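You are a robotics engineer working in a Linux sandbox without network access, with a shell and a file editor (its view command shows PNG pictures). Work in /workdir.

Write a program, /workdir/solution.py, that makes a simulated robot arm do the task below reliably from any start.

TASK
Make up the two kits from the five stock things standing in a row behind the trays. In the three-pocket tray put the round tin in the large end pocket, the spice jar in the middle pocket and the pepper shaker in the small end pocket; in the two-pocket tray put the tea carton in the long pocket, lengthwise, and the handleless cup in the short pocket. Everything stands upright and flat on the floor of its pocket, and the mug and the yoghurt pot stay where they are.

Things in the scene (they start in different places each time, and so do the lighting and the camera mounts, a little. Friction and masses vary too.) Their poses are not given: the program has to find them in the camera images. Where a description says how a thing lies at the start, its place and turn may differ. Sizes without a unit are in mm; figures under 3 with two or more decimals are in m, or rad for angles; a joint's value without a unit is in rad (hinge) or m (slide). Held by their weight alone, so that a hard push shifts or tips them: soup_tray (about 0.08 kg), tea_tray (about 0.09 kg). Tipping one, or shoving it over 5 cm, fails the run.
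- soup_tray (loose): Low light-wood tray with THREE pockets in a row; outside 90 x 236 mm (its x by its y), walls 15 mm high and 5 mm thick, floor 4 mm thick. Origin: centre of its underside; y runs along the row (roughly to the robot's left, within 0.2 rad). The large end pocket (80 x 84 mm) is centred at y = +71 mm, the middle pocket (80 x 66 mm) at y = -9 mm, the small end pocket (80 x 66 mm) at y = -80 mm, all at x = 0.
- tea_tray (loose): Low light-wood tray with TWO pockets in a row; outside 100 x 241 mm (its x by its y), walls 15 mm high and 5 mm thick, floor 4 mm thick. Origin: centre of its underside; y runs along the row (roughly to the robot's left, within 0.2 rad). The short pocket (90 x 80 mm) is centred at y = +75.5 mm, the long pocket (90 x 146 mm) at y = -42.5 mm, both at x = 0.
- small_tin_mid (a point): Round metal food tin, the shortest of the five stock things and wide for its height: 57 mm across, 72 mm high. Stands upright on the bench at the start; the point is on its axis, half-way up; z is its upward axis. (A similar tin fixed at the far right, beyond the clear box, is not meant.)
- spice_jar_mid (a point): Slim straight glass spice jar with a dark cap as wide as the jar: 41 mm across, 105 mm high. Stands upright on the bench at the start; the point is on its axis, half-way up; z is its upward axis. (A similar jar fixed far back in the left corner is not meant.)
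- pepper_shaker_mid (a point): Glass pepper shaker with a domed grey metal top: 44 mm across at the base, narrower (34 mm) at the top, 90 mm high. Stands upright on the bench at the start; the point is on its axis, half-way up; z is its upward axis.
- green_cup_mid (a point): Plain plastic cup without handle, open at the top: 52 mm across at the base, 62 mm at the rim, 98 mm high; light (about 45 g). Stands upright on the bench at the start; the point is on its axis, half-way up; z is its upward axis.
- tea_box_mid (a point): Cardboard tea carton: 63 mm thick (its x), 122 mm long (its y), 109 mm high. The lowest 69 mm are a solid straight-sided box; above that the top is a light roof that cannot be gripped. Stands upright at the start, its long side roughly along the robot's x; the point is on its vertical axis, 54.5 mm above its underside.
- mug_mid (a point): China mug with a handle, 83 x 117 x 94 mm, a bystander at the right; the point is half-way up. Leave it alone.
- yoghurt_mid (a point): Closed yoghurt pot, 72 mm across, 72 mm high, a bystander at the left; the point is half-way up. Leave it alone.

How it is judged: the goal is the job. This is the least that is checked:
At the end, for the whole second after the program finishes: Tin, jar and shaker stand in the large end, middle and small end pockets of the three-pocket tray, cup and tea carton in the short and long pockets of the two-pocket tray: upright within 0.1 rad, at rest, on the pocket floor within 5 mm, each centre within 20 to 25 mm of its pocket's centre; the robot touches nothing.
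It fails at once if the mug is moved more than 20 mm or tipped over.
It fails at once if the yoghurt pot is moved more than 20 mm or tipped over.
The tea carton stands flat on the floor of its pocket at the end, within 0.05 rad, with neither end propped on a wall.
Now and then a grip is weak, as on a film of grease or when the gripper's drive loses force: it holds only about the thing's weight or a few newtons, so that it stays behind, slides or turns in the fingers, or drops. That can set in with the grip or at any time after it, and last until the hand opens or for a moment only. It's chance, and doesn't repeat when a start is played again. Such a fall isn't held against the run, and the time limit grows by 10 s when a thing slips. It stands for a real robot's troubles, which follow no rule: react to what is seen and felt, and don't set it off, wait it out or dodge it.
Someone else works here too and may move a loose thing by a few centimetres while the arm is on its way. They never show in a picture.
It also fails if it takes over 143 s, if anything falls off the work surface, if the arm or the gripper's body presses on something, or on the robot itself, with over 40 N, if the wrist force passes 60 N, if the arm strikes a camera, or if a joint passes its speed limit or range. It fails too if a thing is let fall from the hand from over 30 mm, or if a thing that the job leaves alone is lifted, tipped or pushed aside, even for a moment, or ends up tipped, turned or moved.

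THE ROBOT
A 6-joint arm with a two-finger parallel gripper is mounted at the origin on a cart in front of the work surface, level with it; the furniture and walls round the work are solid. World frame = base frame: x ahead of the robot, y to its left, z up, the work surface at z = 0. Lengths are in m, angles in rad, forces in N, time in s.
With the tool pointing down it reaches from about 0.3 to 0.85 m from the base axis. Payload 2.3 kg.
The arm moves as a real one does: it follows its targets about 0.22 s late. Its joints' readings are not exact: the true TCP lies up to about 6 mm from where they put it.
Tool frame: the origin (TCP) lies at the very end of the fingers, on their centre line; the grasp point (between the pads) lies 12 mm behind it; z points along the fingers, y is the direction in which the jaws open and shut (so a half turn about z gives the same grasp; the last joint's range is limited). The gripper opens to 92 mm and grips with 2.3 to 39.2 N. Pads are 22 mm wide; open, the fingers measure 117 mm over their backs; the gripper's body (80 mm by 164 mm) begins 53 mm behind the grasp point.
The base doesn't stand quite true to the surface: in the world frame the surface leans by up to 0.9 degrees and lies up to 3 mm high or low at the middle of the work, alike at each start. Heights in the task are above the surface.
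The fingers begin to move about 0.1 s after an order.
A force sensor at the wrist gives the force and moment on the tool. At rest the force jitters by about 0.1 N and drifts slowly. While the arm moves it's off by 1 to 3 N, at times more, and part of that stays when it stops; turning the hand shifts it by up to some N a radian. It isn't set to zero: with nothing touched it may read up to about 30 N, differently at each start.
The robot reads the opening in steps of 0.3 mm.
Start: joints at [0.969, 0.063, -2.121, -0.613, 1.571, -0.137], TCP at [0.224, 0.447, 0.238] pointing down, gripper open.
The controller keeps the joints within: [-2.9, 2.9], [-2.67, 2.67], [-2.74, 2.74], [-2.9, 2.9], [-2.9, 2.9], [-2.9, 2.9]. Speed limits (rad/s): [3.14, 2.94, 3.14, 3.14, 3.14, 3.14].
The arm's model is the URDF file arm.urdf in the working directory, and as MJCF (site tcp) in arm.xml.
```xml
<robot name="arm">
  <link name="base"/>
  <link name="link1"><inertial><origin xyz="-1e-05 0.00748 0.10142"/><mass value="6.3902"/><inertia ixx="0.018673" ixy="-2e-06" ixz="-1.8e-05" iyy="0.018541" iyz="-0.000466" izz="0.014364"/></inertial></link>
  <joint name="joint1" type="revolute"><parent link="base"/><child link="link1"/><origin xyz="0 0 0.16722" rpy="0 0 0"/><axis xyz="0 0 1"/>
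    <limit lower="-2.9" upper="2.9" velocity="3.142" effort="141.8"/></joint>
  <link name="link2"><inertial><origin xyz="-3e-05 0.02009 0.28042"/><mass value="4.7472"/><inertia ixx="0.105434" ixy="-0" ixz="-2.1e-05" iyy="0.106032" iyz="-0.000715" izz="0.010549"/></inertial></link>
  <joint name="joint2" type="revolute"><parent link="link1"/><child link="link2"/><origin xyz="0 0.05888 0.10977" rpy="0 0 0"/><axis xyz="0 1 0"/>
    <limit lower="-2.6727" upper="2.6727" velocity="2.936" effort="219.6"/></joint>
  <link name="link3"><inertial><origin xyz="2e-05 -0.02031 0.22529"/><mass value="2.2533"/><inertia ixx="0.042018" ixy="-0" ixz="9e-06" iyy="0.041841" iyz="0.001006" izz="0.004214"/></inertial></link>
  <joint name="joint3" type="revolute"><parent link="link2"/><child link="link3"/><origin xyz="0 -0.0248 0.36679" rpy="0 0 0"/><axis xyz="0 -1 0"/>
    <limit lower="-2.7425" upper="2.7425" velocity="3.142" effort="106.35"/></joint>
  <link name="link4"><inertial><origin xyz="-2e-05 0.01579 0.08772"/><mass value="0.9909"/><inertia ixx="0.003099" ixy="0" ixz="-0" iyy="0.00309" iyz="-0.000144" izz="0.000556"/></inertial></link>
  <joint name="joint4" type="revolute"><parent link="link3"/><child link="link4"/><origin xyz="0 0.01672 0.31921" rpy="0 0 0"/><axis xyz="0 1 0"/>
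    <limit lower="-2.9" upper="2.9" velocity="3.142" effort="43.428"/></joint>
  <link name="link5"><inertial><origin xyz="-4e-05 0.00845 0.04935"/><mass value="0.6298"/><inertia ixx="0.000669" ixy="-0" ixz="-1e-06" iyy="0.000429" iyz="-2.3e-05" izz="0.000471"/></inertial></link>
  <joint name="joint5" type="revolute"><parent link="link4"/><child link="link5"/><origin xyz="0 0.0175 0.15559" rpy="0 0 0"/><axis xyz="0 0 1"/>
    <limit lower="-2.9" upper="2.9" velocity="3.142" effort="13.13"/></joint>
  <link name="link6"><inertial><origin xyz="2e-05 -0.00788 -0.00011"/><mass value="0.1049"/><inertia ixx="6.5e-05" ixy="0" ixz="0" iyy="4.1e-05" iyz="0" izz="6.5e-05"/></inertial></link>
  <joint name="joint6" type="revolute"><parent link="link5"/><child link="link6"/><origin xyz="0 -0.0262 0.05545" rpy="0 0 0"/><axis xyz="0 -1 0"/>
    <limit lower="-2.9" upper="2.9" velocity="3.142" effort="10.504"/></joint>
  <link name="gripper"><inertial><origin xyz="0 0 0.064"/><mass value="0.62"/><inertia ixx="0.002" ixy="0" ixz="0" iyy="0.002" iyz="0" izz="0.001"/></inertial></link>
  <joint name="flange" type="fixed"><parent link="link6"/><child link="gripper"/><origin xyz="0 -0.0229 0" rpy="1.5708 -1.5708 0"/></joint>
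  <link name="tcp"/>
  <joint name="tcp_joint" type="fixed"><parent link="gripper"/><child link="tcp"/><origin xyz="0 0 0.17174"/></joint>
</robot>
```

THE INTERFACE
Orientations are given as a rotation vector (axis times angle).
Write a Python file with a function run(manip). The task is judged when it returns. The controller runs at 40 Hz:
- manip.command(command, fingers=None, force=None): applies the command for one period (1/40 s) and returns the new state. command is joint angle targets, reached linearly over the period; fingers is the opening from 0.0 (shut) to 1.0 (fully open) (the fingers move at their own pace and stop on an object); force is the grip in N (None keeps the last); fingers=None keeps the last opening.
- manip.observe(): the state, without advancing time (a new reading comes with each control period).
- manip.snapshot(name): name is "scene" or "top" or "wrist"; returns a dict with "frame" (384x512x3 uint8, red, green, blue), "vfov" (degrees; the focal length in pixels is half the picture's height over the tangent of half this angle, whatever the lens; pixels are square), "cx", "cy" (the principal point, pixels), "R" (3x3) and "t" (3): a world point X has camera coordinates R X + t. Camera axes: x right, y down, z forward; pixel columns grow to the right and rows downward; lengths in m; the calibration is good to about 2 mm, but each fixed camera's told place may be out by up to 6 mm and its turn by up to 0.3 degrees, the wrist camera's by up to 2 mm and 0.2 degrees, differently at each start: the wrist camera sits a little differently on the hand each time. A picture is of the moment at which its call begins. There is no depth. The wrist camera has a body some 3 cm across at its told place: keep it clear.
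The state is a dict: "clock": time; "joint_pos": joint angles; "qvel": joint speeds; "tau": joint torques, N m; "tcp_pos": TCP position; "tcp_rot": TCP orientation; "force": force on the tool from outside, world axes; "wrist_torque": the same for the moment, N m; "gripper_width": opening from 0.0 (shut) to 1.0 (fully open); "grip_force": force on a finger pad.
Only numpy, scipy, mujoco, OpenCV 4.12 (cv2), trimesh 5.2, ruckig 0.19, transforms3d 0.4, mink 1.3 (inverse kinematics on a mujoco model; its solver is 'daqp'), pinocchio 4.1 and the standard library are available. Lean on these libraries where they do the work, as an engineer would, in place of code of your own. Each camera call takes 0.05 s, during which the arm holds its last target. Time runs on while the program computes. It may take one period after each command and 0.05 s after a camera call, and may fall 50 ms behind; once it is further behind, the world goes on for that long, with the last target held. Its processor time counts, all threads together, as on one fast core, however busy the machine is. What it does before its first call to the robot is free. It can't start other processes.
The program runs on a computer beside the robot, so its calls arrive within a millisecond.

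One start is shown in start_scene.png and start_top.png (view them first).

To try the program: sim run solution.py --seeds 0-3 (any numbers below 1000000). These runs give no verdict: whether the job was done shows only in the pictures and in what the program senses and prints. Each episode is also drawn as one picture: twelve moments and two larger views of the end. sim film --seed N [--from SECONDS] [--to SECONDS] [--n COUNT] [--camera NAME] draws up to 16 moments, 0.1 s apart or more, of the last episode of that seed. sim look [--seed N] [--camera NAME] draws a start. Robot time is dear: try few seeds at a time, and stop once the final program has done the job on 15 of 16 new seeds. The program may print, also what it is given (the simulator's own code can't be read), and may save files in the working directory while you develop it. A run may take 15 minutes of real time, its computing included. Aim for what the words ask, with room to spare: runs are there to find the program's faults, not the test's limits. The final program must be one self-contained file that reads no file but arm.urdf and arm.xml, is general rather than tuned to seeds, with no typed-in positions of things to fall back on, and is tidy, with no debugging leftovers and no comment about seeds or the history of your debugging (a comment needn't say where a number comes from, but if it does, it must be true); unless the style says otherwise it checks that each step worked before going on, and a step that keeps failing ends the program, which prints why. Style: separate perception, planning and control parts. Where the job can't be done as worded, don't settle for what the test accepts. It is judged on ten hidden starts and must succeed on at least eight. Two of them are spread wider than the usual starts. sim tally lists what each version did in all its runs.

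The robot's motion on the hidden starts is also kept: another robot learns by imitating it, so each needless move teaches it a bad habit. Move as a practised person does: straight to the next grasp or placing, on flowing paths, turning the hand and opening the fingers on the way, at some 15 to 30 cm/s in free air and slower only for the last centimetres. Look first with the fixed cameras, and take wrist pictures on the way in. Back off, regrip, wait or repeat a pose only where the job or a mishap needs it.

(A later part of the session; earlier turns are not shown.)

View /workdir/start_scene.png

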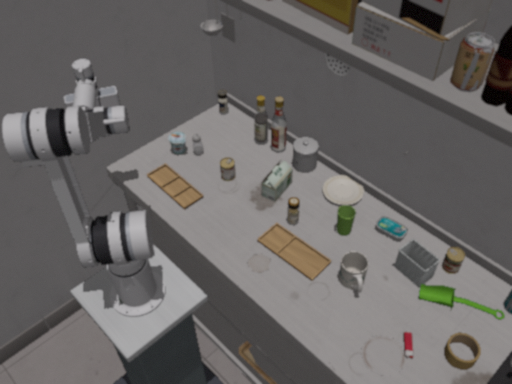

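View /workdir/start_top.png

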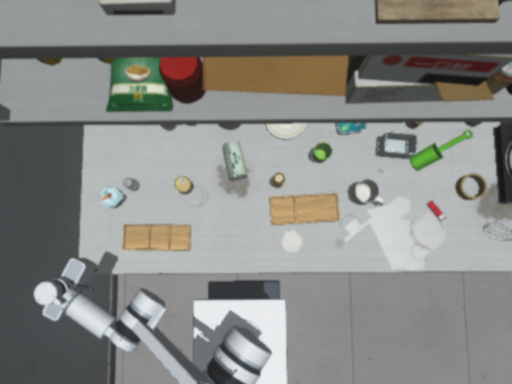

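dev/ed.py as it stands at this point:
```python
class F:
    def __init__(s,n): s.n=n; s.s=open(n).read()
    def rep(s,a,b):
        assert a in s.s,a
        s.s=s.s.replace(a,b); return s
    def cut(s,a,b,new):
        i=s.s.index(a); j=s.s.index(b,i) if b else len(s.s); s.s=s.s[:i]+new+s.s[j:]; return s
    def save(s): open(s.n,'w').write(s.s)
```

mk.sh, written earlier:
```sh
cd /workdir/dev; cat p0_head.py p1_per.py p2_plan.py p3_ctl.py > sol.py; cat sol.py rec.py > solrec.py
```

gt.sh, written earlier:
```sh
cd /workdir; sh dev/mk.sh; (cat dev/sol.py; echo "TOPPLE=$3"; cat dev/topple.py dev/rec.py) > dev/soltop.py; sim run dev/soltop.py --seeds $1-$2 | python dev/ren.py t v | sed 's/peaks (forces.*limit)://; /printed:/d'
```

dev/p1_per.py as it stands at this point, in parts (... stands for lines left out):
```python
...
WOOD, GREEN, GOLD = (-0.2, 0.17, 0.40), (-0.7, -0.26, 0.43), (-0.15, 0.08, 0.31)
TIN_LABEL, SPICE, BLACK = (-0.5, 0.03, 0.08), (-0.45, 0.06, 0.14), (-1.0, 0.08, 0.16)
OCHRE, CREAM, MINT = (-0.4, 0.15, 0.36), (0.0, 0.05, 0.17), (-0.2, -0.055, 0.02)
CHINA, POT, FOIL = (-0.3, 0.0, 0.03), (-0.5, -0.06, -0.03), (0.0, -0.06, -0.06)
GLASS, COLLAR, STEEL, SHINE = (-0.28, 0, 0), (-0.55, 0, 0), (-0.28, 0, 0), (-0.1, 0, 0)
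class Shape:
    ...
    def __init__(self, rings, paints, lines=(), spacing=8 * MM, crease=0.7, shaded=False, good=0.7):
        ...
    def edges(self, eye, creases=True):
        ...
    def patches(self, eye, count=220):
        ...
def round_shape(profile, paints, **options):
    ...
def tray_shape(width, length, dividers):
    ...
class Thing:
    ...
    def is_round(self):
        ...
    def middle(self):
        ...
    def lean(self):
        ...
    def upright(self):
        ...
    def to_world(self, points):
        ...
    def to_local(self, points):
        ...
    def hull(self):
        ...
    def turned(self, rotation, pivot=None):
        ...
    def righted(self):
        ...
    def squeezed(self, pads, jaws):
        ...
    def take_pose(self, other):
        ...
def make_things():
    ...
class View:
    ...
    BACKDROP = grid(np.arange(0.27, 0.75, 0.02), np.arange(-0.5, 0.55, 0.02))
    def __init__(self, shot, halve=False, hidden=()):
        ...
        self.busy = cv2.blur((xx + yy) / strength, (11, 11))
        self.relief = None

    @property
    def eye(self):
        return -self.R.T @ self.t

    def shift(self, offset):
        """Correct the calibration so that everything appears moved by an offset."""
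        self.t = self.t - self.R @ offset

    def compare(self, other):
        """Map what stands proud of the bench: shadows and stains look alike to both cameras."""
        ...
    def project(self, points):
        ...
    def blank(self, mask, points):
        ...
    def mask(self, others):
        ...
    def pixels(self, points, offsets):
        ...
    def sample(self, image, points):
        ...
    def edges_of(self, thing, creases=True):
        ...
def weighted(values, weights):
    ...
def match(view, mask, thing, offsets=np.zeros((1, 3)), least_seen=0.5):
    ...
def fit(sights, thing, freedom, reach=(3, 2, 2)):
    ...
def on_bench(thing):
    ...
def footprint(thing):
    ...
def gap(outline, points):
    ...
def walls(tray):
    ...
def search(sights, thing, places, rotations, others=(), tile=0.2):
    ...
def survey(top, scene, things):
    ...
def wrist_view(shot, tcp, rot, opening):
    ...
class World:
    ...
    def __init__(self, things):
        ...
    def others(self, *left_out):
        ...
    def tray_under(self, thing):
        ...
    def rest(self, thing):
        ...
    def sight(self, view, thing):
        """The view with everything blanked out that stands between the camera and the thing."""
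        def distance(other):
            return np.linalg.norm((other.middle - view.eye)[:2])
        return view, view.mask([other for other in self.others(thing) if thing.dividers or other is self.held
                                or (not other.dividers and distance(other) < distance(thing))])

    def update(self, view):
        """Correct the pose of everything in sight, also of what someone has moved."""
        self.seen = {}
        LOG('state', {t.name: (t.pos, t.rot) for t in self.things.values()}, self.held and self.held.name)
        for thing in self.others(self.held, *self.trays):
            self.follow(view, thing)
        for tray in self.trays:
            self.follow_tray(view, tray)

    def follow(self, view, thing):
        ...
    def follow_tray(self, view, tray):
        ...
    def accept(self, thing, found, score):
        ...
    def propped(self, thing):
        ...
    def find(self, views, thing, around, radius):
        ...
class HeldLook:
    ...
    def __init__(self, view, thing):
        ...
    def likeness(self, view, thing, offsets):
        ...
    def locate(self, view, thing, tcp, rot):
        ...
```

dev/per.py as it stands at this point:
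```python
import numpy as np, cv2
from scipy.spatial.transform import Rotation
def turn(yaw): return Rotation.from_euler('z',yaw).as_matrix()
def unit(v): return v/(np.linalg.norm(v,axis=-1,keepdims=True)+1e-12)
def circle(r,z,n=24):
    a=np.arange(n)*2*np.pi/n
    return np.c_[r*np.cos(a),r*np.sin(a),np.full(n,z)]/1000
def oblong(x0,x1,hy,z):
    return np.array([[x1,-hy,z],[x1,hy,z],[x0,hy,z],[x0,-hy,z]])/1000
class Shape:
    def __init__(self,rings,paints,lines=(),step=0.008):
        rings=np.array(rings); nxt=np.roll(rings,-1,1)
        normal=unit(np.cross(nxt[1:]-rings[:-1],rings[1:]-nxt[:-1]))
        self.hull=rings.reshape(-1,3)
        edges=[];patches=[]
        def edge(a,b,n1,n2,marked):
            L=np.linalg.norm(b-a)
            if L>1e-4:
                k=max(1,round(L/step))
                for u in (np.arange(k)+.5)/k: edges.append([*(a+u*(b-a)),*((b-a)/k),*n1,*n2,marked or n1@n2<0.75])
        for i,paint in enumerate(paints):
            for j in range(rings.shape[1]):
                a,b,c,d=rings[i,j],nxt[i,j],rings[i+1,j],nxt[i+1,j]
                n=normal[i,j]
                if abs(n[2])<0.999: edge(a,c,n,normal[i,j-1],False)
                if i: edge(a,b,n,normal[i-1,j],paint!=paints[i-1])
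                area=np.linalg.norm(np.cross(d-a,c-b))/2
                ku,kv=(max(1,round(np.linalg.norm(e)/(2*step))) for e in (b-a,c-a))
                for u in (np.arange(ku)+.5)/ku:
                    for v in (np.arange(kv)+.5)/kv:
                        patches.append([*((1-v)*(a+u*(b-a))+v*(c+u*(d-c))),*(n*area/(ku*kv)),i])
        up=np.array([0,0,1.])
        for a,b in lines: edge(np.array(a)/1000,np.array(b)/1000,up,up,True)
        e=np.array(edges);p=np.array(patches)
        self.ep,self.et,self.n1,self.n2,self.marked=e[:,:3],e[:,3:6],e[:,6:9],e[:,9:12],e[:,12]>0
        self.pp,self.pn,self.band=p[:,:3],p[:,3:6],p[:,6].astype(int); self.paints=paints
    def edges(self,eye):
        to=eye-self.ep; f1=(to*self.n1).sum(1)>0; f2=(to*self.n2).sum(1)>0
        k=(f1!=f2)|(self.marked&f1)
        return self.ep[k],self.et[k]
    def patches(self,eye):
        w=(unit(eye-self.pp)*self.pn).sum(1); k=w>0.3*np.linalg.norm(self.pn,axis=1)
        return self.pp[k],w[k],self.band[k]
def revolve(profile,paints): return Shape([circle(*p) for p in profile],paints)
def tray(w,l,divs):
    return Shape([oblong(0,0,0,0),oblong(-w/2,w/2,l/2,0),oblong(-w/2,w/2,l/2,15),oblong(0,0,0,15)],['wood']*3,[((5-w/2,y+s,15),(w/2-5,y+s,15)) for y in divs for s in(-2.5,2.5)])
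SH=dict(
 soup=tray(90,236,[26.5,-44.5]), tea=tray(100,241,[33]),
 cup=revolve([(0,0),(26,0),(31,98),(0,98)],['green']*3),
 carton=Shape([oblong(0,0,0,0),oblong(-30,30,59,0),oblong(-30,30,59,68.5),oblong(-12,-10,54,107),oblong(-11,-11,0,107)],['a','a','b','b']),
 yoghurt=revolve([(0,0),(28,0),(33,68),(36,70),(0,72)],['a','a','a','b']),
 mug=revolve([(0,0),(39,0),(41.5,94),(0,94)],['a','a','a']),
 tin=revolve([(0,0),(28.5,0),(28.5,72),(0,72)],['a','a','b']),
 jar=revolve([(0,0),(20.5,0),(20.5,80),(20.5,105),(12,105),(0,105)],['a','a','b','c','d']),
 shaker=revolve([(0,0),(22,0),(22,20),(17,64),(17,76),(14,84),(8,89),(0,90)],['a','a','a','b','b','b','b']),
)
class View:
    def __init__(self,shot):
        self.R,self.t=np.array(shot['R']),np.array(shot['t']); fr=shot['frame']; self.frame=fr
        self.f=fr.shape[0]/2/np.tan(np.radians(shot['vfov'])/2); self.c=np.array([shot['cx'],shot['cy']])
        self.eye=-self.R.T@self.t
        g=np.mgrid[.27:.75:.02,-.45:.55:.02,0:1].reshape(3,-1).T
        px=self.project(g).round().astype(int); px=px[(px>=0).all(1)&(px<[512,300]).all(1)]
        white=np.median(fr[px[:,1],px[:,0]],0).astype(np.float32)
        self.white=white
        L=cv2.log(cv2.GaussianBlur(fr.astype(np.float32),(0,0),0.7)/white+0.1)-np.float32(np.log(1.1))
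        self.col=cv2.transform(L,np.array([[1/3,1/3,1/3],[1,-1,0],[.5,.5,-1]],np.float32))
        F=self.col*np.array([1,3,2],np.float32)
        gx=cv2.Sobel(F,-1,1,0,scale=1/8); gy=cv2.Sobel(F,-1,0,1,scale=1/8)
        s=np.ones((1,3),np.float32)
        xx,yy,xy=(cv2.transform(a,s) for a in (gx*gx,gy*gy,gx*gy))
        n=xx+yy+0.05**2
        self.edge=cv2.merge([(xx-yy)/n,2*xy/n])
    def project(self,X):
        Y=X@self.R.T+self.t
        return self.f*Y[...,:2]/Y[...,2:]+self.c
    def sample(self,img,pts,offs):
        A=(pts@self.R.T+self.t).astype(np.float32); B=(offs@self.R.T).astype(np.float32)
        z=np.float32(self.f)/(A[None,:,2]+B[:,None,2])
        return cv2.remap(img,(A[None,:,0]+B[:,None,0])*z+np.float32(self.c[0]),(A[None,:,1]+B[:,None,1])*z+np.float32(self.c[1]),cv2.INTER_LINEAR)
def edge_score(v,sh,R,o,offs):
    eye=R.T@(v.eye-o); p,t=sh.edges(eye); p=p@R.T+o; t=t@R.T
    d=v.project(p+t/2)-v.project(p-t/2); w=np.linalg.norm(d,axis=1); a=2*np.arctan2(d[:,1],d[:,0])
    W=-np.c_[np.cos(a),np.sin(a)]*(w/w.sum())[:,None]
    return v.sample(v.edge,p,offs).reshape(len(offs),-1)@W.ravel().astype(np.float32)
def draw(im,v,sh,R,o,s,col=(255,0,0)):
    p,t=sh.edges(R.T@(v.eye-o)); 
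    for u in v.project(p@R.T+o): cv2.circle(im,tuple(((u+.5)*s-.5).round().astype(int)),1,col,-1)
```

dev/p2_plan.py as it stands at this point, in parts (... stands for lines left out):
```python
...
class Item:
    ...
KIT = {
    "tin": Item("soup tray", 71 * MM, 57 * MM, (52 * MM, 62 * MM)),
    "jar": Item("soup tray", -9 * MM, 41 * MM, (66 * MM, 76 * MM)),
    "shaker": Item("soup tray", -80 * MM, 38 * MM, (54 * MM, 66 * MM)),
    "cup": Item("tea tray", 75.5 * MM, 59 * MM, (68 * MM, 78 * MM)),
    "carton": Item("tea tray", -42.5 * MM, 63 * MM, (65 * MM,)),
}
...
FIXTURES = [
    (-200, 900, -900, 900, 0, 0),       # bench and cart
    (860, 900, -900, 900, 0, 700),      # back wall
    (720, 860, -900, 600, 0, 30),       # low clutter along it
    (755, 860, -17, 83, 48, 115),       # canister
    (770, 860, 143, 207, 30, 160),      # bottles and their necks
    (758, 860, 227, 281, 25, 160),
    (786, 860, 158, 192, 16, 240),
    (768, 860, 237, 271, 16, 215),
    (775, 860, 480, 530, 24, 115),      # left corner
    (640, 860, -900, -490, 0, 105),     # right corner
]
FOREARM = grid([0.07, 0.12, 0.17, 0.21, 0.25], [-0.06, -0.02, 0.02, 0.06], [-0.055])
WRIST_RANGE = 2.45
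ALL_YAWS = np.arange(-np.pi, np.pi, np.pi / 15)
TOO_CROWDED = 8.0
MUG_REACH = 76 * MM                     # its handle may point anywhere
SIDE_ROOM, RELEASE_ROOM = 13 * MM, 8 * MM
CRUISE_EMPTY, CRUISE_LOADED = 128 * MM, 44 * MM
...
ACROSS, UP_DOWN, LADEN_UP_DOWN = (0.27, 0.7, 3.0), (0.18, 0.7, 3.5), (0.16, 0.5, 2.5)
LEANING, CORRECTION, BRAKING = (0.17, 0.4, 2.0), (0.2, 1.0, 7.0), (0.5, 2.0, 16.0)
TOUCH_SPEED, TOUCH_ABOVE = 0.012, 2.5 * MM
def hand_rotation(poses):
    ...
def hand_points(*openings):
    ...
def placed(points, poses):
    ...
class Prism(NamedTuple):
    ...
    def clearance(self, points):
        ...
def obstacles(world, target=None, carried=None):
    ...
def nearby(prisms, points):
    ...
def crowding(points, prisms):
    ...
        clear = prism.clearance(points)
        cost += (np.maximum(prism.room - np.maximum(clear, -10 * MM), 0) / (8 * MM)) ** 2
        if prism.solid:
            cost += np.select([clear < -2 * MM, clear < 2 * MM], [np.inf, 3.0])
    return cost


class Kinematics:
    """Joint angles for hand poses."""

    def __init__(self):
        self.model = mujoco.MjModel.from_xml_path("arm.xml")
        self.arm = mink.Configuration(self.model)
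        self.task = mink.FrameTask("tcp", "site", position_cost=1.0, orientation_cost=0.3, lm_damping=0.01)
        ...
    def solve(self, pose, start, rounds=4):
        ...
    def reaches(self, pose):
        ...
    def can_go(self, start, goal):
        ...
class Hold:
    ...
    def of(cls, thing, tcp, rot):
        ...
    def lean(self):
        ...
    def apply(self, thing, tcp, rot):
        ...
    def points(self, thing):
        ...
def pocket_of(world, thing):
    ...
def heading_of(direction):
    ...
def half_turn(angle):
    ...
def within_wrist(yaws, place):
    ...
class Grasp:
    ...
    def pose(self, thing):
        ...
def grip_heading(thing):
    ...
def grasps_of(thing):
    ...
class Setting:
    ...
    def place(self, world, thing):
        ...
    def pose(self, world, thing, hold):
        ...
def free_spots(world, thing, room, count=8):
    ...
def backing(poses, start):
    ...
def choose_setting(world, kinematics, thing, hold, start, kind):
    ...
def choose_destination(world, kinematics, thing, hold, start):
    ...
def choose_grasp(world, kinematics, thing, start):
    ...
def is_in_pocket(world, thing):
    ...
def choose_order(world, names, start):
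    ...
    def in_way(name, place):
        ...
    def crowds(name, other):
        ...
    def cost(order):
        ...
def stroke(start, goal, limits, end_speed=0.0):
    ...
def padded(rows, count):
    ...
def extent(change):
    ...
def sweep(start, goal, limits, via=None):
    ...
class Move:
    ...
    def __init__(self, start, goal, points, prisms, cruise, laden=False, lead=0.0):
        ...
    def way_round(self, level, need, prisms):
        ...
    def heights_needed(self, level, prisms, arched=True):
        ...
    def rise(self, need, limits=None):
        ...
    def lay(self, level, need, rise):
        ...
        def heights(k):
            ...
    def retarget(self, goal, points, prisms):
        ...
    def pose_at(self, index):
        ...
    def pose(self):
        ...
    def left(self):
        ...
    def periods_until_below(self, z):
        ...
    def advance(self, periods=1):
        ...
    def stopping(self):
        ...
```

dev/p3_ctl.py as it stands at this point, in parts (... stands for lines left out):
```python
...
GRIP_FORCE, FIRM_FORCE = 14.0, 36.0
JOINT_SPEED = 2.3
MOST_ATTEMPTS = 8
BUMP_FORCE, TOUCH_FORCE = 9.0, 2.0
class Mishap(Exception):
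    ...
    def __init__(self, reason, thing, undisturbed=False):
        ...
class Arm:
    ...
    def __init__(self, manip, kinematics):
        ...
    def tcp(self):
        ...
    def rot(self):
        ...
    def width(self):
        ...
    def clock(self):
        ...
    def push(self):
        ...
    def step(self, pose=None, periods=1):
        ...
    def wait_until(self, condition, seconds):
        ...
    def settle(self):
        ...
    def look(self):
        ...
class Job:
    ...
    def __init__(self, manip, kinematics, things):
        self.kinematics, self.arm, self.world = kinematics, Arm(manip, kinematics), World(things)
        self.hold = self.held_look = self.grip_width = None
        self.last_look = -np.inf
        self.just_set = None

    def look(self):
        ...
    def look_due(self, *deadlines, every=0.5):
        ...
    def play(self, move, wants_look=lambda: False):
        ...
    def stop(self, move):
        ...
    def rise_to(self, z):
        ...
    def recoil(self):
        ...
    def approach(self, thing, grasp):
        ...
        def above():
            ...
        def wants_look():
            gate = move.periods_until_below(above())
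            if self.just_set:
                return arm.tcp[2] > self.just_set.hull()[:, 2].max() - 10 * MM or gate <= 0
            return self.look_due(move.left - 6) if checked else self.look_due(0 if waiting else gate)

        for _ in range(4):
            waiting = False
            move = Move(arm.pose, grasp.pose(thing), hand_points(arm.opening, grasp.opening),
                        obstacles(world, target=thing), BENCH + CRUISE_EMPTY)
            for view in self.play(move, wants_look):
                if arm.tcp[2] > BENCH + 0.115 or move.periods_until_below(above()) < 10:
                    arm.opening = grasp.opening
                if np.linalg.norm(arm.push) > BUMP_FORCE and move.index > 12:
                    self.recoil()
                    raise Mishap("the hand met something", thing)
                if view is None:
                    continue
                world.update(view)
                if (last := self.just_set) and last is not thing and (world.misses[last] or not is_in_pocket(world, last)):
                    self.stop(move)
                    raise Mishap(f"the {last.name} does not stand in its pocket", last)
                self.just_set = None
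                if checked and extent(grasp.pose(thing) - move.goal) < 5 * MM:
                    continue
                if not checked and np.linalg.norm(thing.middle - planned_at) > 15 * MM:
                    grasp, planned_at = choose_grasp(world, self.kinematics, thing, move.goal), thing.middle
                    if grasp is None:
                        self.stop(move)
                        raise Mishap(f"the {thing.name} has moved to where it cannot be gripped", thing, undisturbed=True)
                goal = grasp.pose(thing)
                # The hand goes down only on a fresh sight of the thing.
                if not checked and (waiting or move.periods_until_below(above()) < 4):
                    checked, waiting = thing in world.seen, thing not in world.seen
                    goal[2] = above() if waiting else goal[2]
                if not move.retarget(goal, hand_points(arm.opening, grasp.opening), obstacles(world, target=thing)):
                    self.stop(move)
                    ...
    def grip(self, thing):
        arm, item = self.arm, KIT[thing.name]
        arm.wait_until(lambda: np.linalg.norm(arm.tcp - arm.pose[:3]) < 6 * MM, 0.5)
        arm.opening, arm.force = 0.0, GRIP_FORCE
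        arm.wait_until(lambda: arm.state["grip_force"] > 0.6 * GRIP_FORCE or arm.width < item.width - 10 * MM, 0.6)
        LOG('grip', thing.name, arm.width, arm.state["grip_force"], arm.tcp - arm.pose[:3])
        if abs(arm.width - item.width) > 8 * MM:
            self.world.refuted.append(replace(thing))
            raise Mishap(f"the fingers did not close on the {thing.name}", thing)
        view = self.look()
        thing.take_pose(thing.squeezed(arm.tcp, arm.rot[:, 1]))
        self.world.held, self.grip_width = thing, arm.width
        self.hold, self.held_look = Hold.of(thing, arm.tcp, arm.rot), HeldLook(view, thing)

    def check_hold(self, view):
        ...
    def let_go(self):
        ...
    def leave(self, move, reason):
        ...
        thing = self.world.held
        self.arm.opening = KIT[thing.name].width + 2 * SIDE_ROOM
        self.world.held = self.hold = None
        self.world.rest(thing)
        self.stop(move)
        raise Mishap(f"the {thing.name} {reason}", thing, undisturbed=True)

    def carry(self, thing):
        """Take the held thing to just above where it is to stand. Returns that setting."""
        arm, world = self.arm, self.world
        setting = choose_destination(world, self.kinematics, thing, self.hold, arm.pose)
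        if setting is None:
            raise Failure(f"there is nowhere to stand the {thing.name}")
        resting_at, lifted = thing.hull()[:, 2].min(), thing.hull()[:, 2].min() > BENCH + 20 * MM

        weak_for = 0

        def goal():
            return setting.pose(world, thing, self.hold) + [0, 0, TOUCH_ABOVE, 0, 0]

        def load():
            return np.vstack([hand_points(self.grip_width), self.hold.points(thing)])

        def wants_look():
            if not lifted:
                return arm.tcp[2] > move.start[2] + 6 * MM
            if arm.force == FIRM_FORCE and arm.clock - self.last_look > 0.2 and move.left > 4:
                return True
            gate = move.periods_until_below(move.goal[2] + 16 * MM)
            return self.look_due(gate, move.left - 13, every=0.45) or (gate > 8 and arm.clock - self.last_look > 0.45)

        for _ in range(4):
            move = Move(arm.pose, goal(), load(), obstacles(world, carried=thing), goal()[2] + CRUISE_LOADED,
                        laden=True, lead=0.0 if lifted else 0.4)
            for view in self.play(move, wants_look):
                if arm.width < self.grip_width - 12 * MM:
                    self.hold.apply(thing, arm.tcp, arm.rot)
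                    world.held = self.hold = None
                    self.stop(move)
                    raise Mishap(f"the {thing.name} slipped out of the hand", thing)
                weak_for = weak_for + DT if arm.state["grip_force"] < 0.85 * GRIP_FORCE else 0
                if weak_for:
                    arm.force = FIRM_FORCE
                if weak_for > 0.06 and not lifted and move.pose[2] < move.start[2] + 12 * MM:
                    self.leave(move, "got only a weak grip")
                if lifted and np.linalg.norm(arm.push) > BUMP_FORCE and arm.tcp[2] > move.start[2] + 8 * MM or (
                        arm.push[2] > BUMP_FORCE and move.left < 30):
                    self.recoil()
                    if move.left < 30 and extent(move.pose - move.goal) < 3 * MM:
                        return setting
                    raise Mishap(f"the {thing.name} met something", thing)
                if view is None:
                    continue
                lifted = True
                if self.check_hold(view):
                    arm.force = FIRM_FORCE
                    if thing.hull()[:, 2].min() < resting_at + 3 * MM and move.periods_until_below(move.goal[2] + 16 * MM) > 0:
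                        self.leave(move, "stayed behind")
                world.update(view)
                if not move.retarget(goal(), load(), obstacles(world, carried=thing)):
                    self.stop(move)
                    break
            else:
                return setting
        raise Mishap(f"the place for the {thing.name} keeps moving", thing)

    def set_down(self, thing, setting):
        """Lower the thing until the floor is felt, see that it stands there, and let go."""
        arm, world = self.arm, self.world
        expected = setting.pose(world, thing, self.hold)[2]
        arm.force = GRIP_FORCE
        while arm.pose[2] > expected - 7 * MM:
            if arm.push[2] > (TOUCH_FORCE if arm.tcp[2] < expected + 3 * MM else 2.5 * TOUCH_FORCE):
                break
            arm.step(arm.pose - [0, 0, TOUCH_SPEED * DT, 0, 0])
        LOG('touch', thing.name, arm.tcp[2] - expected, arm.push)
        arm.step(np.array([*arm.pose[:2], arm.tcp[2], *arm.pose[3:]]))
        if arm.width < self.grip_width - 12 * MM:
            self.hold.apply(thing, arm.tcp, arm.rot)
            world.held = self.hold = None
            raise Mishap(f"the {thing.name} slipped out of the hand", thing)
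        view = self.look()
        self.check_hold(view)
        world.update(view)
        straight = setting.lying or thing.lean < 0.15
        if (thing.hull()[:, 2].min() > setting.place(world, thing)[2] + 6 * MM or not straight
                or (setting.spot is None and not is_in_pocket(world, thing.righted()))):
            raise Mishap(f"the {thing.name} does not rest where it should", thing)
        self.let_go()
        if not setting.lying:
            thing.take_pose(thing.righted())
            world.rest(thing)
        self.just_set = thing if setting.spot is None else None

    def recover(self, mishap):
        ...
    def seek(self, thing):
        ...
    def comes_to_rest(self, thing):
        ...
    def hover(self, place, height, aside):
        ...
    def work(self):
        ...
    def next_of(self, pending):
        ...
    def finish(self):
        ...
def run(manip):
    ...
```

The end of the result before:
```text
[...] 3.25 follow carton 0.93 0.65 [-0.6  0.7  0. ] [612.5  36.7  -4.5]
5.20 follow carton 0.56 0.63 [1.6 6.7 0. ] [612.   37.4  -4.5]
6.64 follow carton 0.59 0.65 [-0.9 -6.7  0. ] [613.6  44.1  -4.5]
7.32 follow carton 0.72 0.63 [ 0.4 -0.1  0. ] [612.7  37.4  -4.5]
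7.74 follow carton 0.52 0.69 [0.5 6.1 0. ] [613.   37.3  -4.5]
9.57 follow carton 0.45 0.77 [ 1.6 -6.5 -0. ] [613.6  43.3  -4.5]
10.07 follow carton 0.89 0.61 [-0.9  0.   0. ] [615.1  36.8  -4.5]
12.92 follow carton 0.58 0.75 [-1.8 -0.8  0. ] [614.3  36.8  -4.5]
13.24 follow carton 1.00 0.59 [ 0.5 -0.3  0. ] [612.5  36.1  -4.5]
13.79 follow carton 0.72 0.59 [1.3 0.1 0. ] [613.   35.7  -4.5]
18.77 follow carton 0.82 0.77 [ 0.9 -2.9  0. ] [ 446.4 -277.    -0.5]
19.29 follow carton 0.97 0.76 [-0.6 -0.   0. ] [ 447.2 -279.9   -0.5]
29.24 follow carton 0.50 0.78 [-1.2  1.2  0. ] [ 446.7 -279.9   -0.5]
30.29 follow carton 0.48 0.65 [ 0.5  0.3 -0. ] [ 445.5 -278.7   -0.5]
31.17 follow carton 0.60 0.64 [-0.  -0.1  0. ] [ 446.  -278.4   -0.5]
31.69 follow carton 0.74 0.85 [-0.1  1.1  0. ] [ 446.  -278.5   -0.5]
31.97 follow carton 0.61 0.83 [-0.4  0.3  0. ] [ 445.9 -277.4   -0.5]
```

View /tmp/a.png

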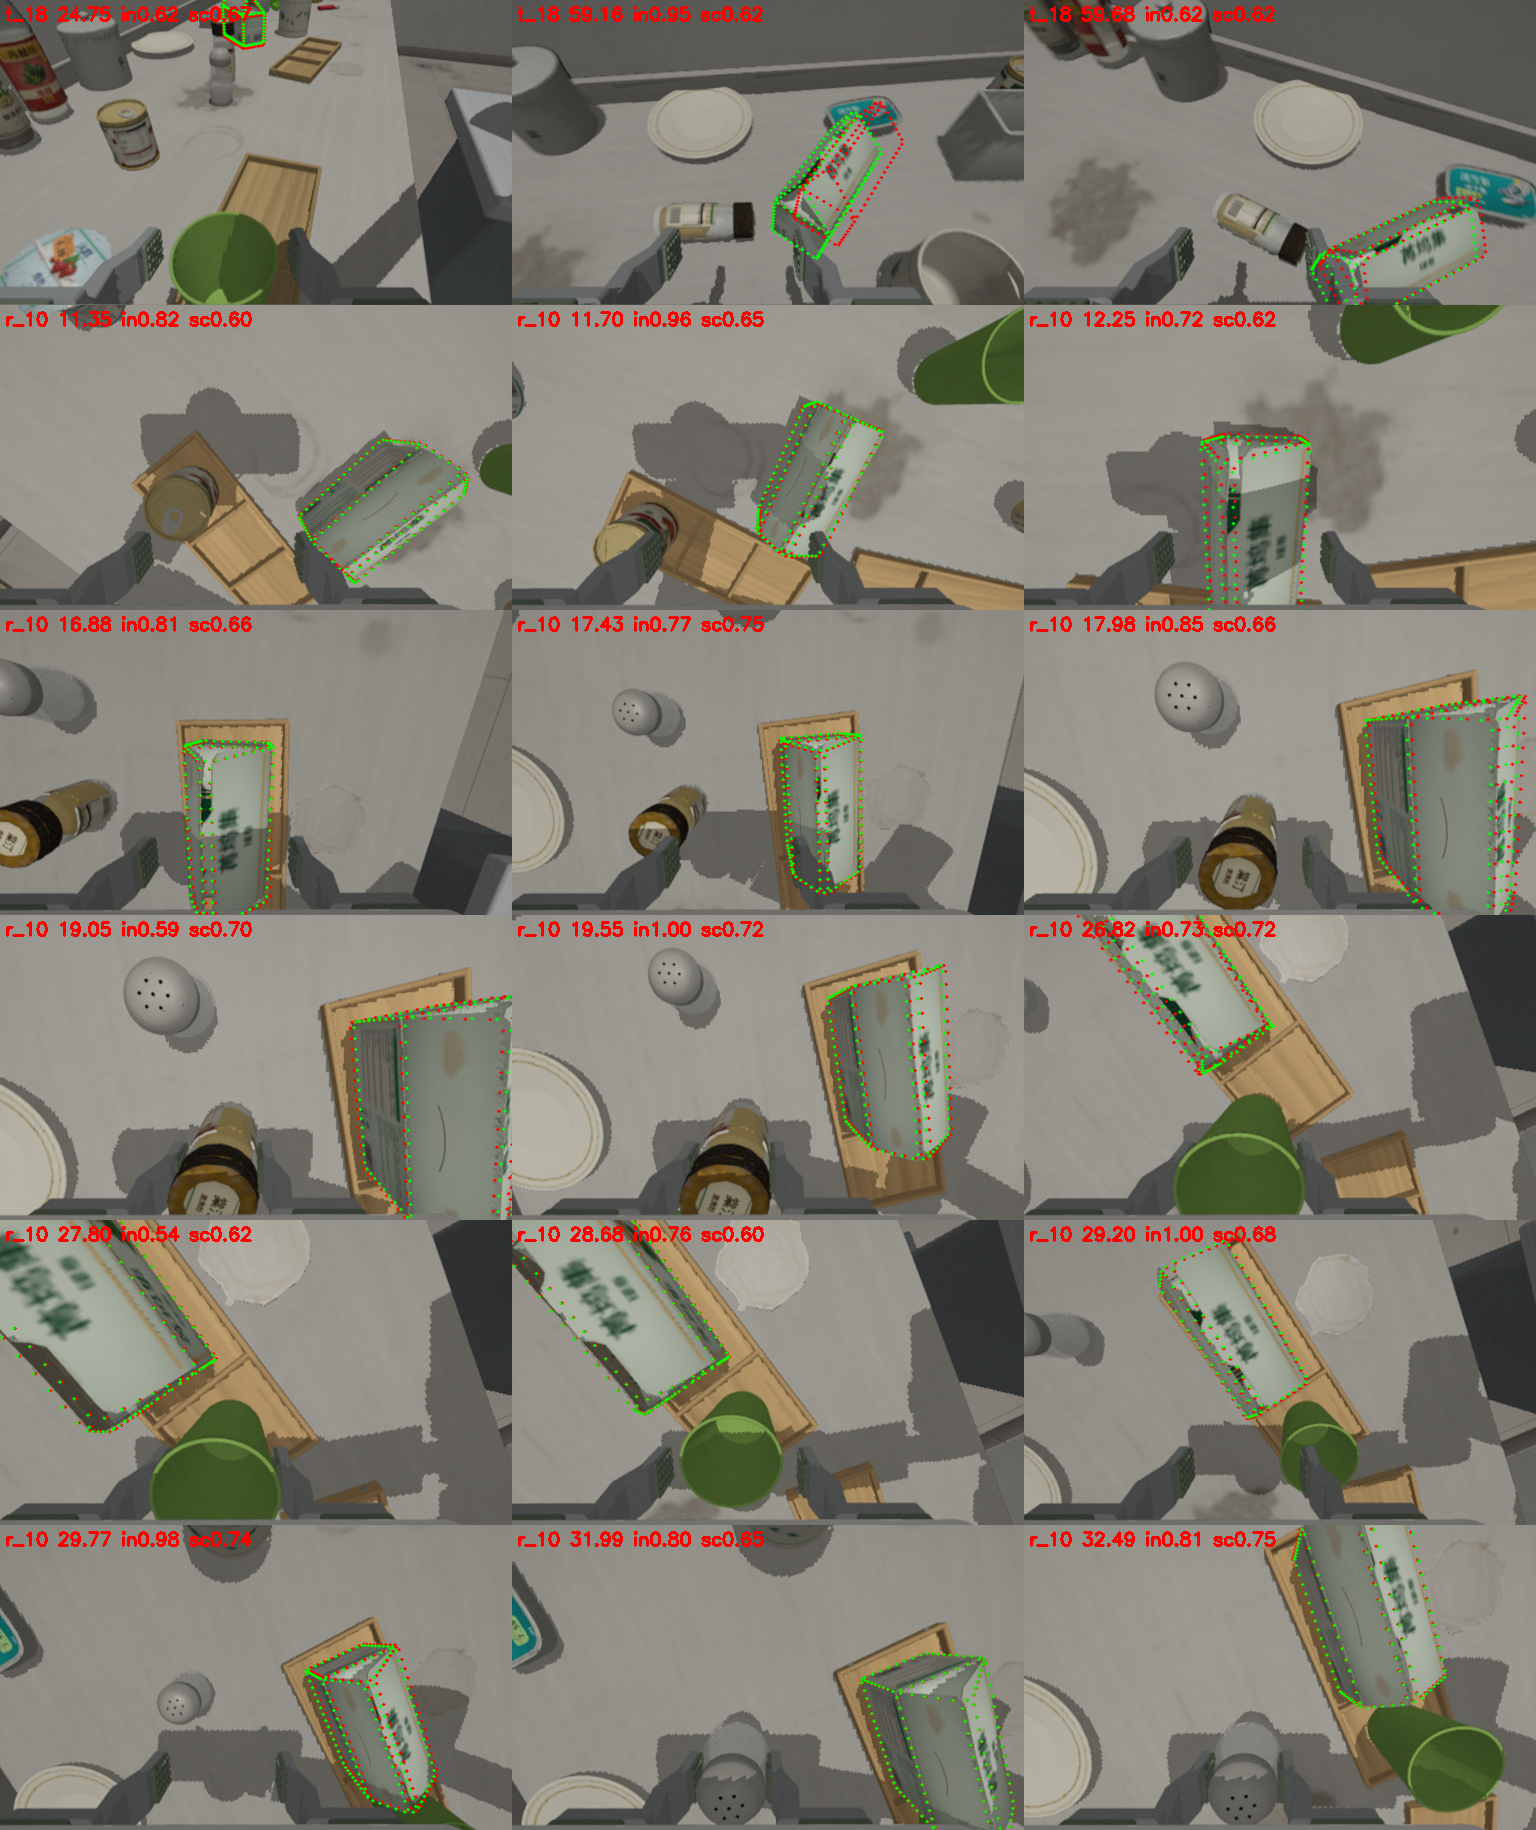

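```bash
cd /workdir/dev && export OPENBLAS_NUM_THREADS=1; cat > e1.py <<'E'
from ed import F
F('p1_per.py').rep('''        for thing in self.others(self.held, *self.trays):
            self.follow(view, thing)
        for tray in self.trays:
            self.follow_tray(view, tray)
''','''        for thing in (*self.others(self.held, *self.trays), *self.trays):
            if view.range_to(thing) < SIGHT_RANGE:
                (self.follow_tray if thing.dividers else self.follow)(view, thing)
''').rep('''        def distance(other):
            return np.linalg.norm((other.middle - view.eye)[:2])
        return view, view.mask([other for other in self.others(thing) if thing.dividers or other is self.held
                                or (not other.dividers and distance(other) < distance(thing))])
''','''        return view, view.mask([other for other in self.others(thing) if thing.dividers or other is self.held
                                or (not other.dividers and view.range_to(other) < view.range_to(thing))])
''').rep('''    def shift(self, offset):''','''    def range_to(self, thing):
        """The level distance from the camera to a thing."""
        return np.linalg.norm((thing.middle - self.eye)[:2])

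    def shift(self, offset):''').rep('''

class Shape:''','''
SIGHT_RANGE = 0.36            # further off, the wrist camera sees things at too flat an angle to place them


class Shape:''').save()
F('p2_plan.py').rep('''class Kinematics:''','''def is_blocked(pose, opening, prisms):
    """Whether the hand would hit something at a pose."""
    return np.isinf(crowding(placed(hand_points(opening), pose[None]), prisms)[0])


class Kinematics:''').save()
F('p3_ctl.py').rep('''                if checked and extent(grasp.pose(thing) - move.goal) < 5 * MM:
                    continue
                if not checked and np.linalg.norm(thing.middle - planned_at) > 15 * MM:
                    grasp, planned_at = choose_grasp(world, self.kinematics, thing, move.goal), thing.middle
                    if grasp is None:
                        self.stop(move)
                        raise Mishap(f"the {thing.name} has moved to where it cannot be gripped", thing, undisturbed=True)
''','''                prisms = obstacles(world, target=thing)
                blocked = is_blocked(grasp.pose(thing), grasp.opening, prisms)
                if checked and not blocked and extent(grasp.pose(thing) - move.goal) < 5 * MM:
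                    continue
                if blocked or (not checked and np.linalg.norm(thing.middle - planned_at) > 15 * MM):
                    LOG('replan', thing.name, blocked)
                    grasp, planned_at = choose_grasp(world, self.kinematics, thing, move.goal), thing.middle
                    if grasp is None:
                        self.stop(move)
                        raise Mishap(f"there is no room to grip the {thing.name}", thing, undisturbed=True)
''').rep('''hand_points(arm.opening, grasp.opening), obstacles(world, target=thing)):
                    self.stop(move)''','''hand_points(arm.opening, grasp.opening), prisms):
                    self.stop(move)''').rep('''        setting = choose_destination(world, self.kinematics, thing, self.hold, arm.pose)
        if setting is None:
            raise Failure(f"there is nowhere to stand the {thing.name}")
        resting_at, lifted = thing.hull()[:, 2].min(), thing.hull()[:, 2].min() > BENCH + 20 * MM

        weak_for = 0

        def goal():
            return setting.pose(world, thing, self.hold) + [0, 0, TOUCH_ABOVE, 0, 0]
''','''        setting = self.destination(thing, arm.pose)
        resting_at = thing.hull()[:, 2].min()
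        lifted, weak_for = resting_at > BENCH + 20 * MM, 0

        def goal():
            return setting.pose(world, thing, self.hold) + [0, 0, TOUCH_ABOVE + self.doubt, 0, 0]
''').rep('''    def carry(self, thing):''','''    def destination(self, thing, start):
        setting = choose_destination(self.world, self.kinematics, thing, self.hold, start)
        if setting is None:
            raise Failure(f"there is nowhere to stand the {thing.name}")
        return setting

    def carry(self, thing):''').rep('''                world.update(view)
                if not move.retarget(goal(), load(), obstacles(world, carried=thing)):
''','''                world.update(view)
                prisms = obstacles(world, carried=thing)
                if is_blocked(goal(), KIT[thing.name].width + 2 * RELEASE_ROOM, prisms) or (
                        abs(goal()[4] - move.goal[4]) > 0.1 and not self.kinematics.reaches(goal())):
                    LOG('replan', thing.name)
                    setting = self.destination(thing, move.goal)
                if not move.retarget(goal(), load(), prisms):
''').rep('''        while arm.pose[2] > expected - 7 * MM:
            if arm.push[2] > (TOUCH_FORCE if arm.tcp[2] < expected + 3 * MM else 2.5 * TOUCH_FORCE):''','''        while arm.pose[2] > expected - 7 * MM - self.doubt:
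            if arm.push[2] > (TOUCH_FORCE if arm.tcp[2] < start + 0.5 * MM else 2.5 * TOUCH_FORCE):''').rep('''        expected = setting.pose(world, thing, self.hold)[2]
''','''        expected = setting.pose(world, thing, self.hold)[2]
        start = expected + TOUCH_ABOVE + self.doubt
''').rep('''        if (thing.hull()[:, 2].min() > setting.place(world, thing)[2] + 6 * MM or not straight
                or (setting.spot is None and not is_in_pocket(world, thing.righted()))):
''','''        too_high = thing.hull()[:, 2].min() > setting.place(world, thing)[2] + 6 * MM + self.doubt
        if too_high or not straight or (setting.spot is None and not is_in_pocket(world, thing.righted())):
            self.doubt += 3 * MM
''').rep('''        self.world.held, self.grip_width = thing, arm.width
''','''        self.world.held, self.grip_width, self.doubt = thing, arm.width, 9 * MM if thing.lean > 0.7 else 0.0
''').rep('''        self.last_look = -np.inf
''','''        self.doubt = 0.0              # how far the held thing's underside may be from where it is thought to be
        self.last_look = -np.inf
''').save()
E
python e1.py; sh mk.sh; python fake.py 0 2;  sh gt.sh 18 19 "dict(jar='bench',shaker='bench',tin='bench')"
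```

```text
Both kits are made up.
0 T 30.4 qv 1.14 q3 -2.66 q6 0.78 slow [(0.1, 0.535), (8.23, 0.124), (14.3, 0.053)]
    tin(y0.2 t0.00 h52 o83 c0.7) cup(y-0.0 t0.00 h68 o85 c0.2) carton(y-0.4 t0.00 h65 o89 c1.1) shaker(y-1.3 t0.00 h54 o64 c0.8) jar(y0.2 t0.00 h66 o67 c0.3)
Both kits are made up.
1 T 31.2 qv 1.44 q3 -2.67 q6 2.42 slow [(0.1, 0.611), (2.45, 0.156), (26.42, 0.159)]
    jar(y0.8 t0.00 h66 o67 c0.5) tin(y-0.0 t0.00 h52 o83 c0.6) cup(y-0.8 t0.00 h68 o85 c0.5) carton(y0.5 t0.00 h65 o89 c0.7) shaker(y1.7 t0.00 h54 o64 c0.9)
seed 18: stopped at 82.48 s: the program stopped with an error, or used up its computing time (82.48 s, 2.2 s of it while the program computed)
   {'wrist_N': 13.01, 'joint_speed': 0.62}; upsets: ['small_tin was moved 35 mm at 2.3 s']
    Traceback (most recent call last):
      File "/workdir/dev/soltop.py", line 1677, in run
        name = 'data/tmp_%d.pkl' % _tm.time_ns(); _pk.dump(dict(log=r.log, shots=r.shots, ev=_EV), open(name, 'wb')); print(name)
                                                  ~~~~~~~~^^^^^^^^^^^^^^^^^^^^^^^^^^^^^^^^^^^^^^^^^^^^^^^^^^^^^^^^^^
    OSError: [Errno 27] File too large
    13.5 s: TEST toppled shaker.
    40.1 s: TEST toppled jar.
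    67.4 s: TEST toppled tin.
    Both kits are made up.
seed 19: stopped at 80.18 s: the program stopped with an error, or used up its computing time (80.18 s, 2.31 s of it while the program computed)
   {'wrist_N': 13.13, 'joint_speed': 0.62}
    Traceback (most recent call last):
      File "/workdir/dev/soltop.py", line 1677, in run
        name = 'data/tmp_%d.pkl' % _tm.time_ns(); _pk.dump(dict(log=r.log, shots=r.shots, ev=_EV), open(name, 'wb')); print(name)
                                                  ~~~~~~~~^^^^^^^^^^^^^^^^^^^^^^^^^^^^^^^^^^^^^^^^^^^^^^^^^^^^^^^^^^
    OSError: [Errno 27] File too large
    6.4 s: TEST toppled shaker.
    28.9 s: TEST toppled jar.
    63.6 s: TEST toppled tin.
    Both kits are made up.
seed 18 drawn, picture: /workdir/pics/film_57_18.png
seed 19 drawn, picture: /workdir/pics/film_57_19.png
2 run
```

View /workdir/pics/film_57_18.png

View /workdir/pics/film_57_19.png

```bash
cd /workdir; ls -la data/tmp* ; rm -f data/tmp*; cat dev/ren.py; du -sh data
```

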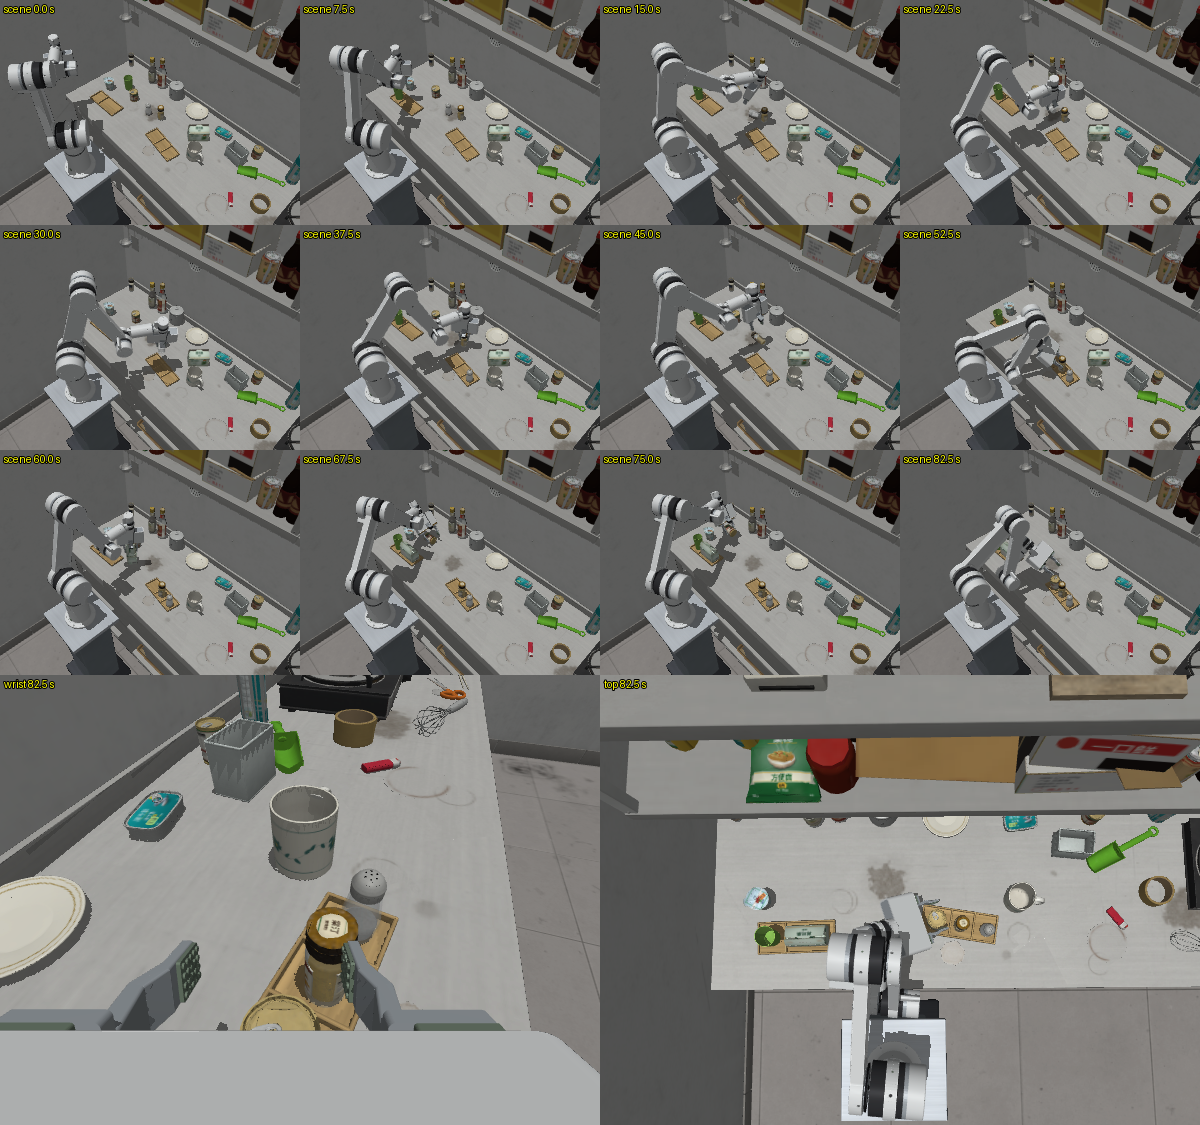

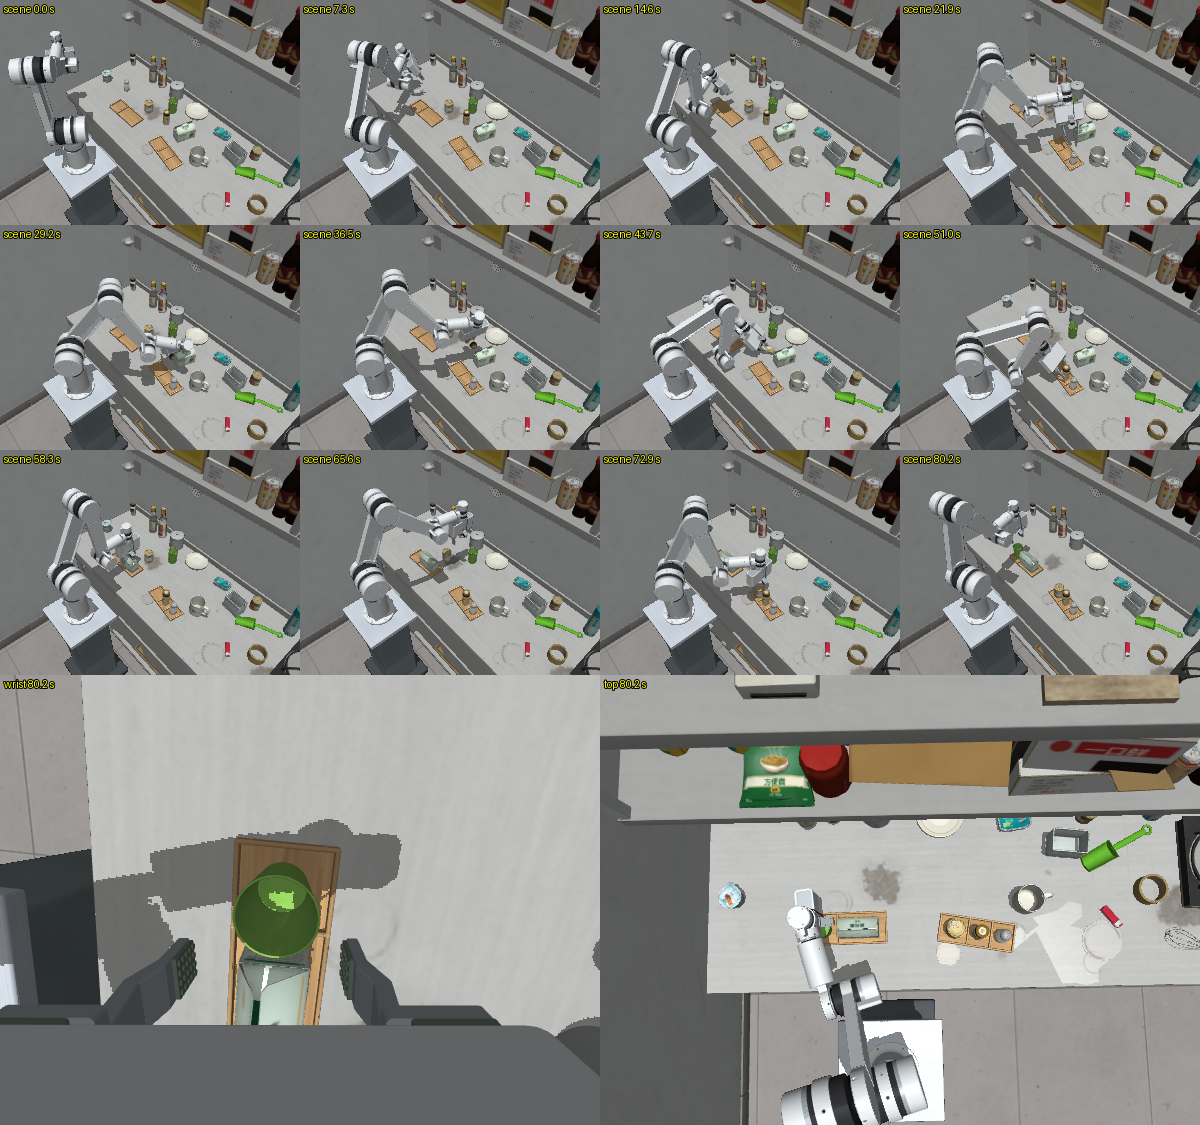

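```text
-rw-r--r-- 1 agent agent 67108864 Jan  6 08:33 data/tmp_1799224435847696239.pkl
-rw-r--r-- 1 agent agent 67108864 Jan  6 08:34 data/tmp_1799224445007945731.pkl
import sys,re,os
pre=sys.argv[1]; seed=None
for l in sys.stdin:
    m=re.match(r'seed (\d+)',l)
    if m: seed=int(m.group(1))
    m=re.search(r'data/tmp_\d+\.pkl',l)
    if m: os.rename(m.group(0),f'data/{pre}_{seed}.pkl')
    elif len(sys.argv)>2: print(l,end='')
831M	data
```

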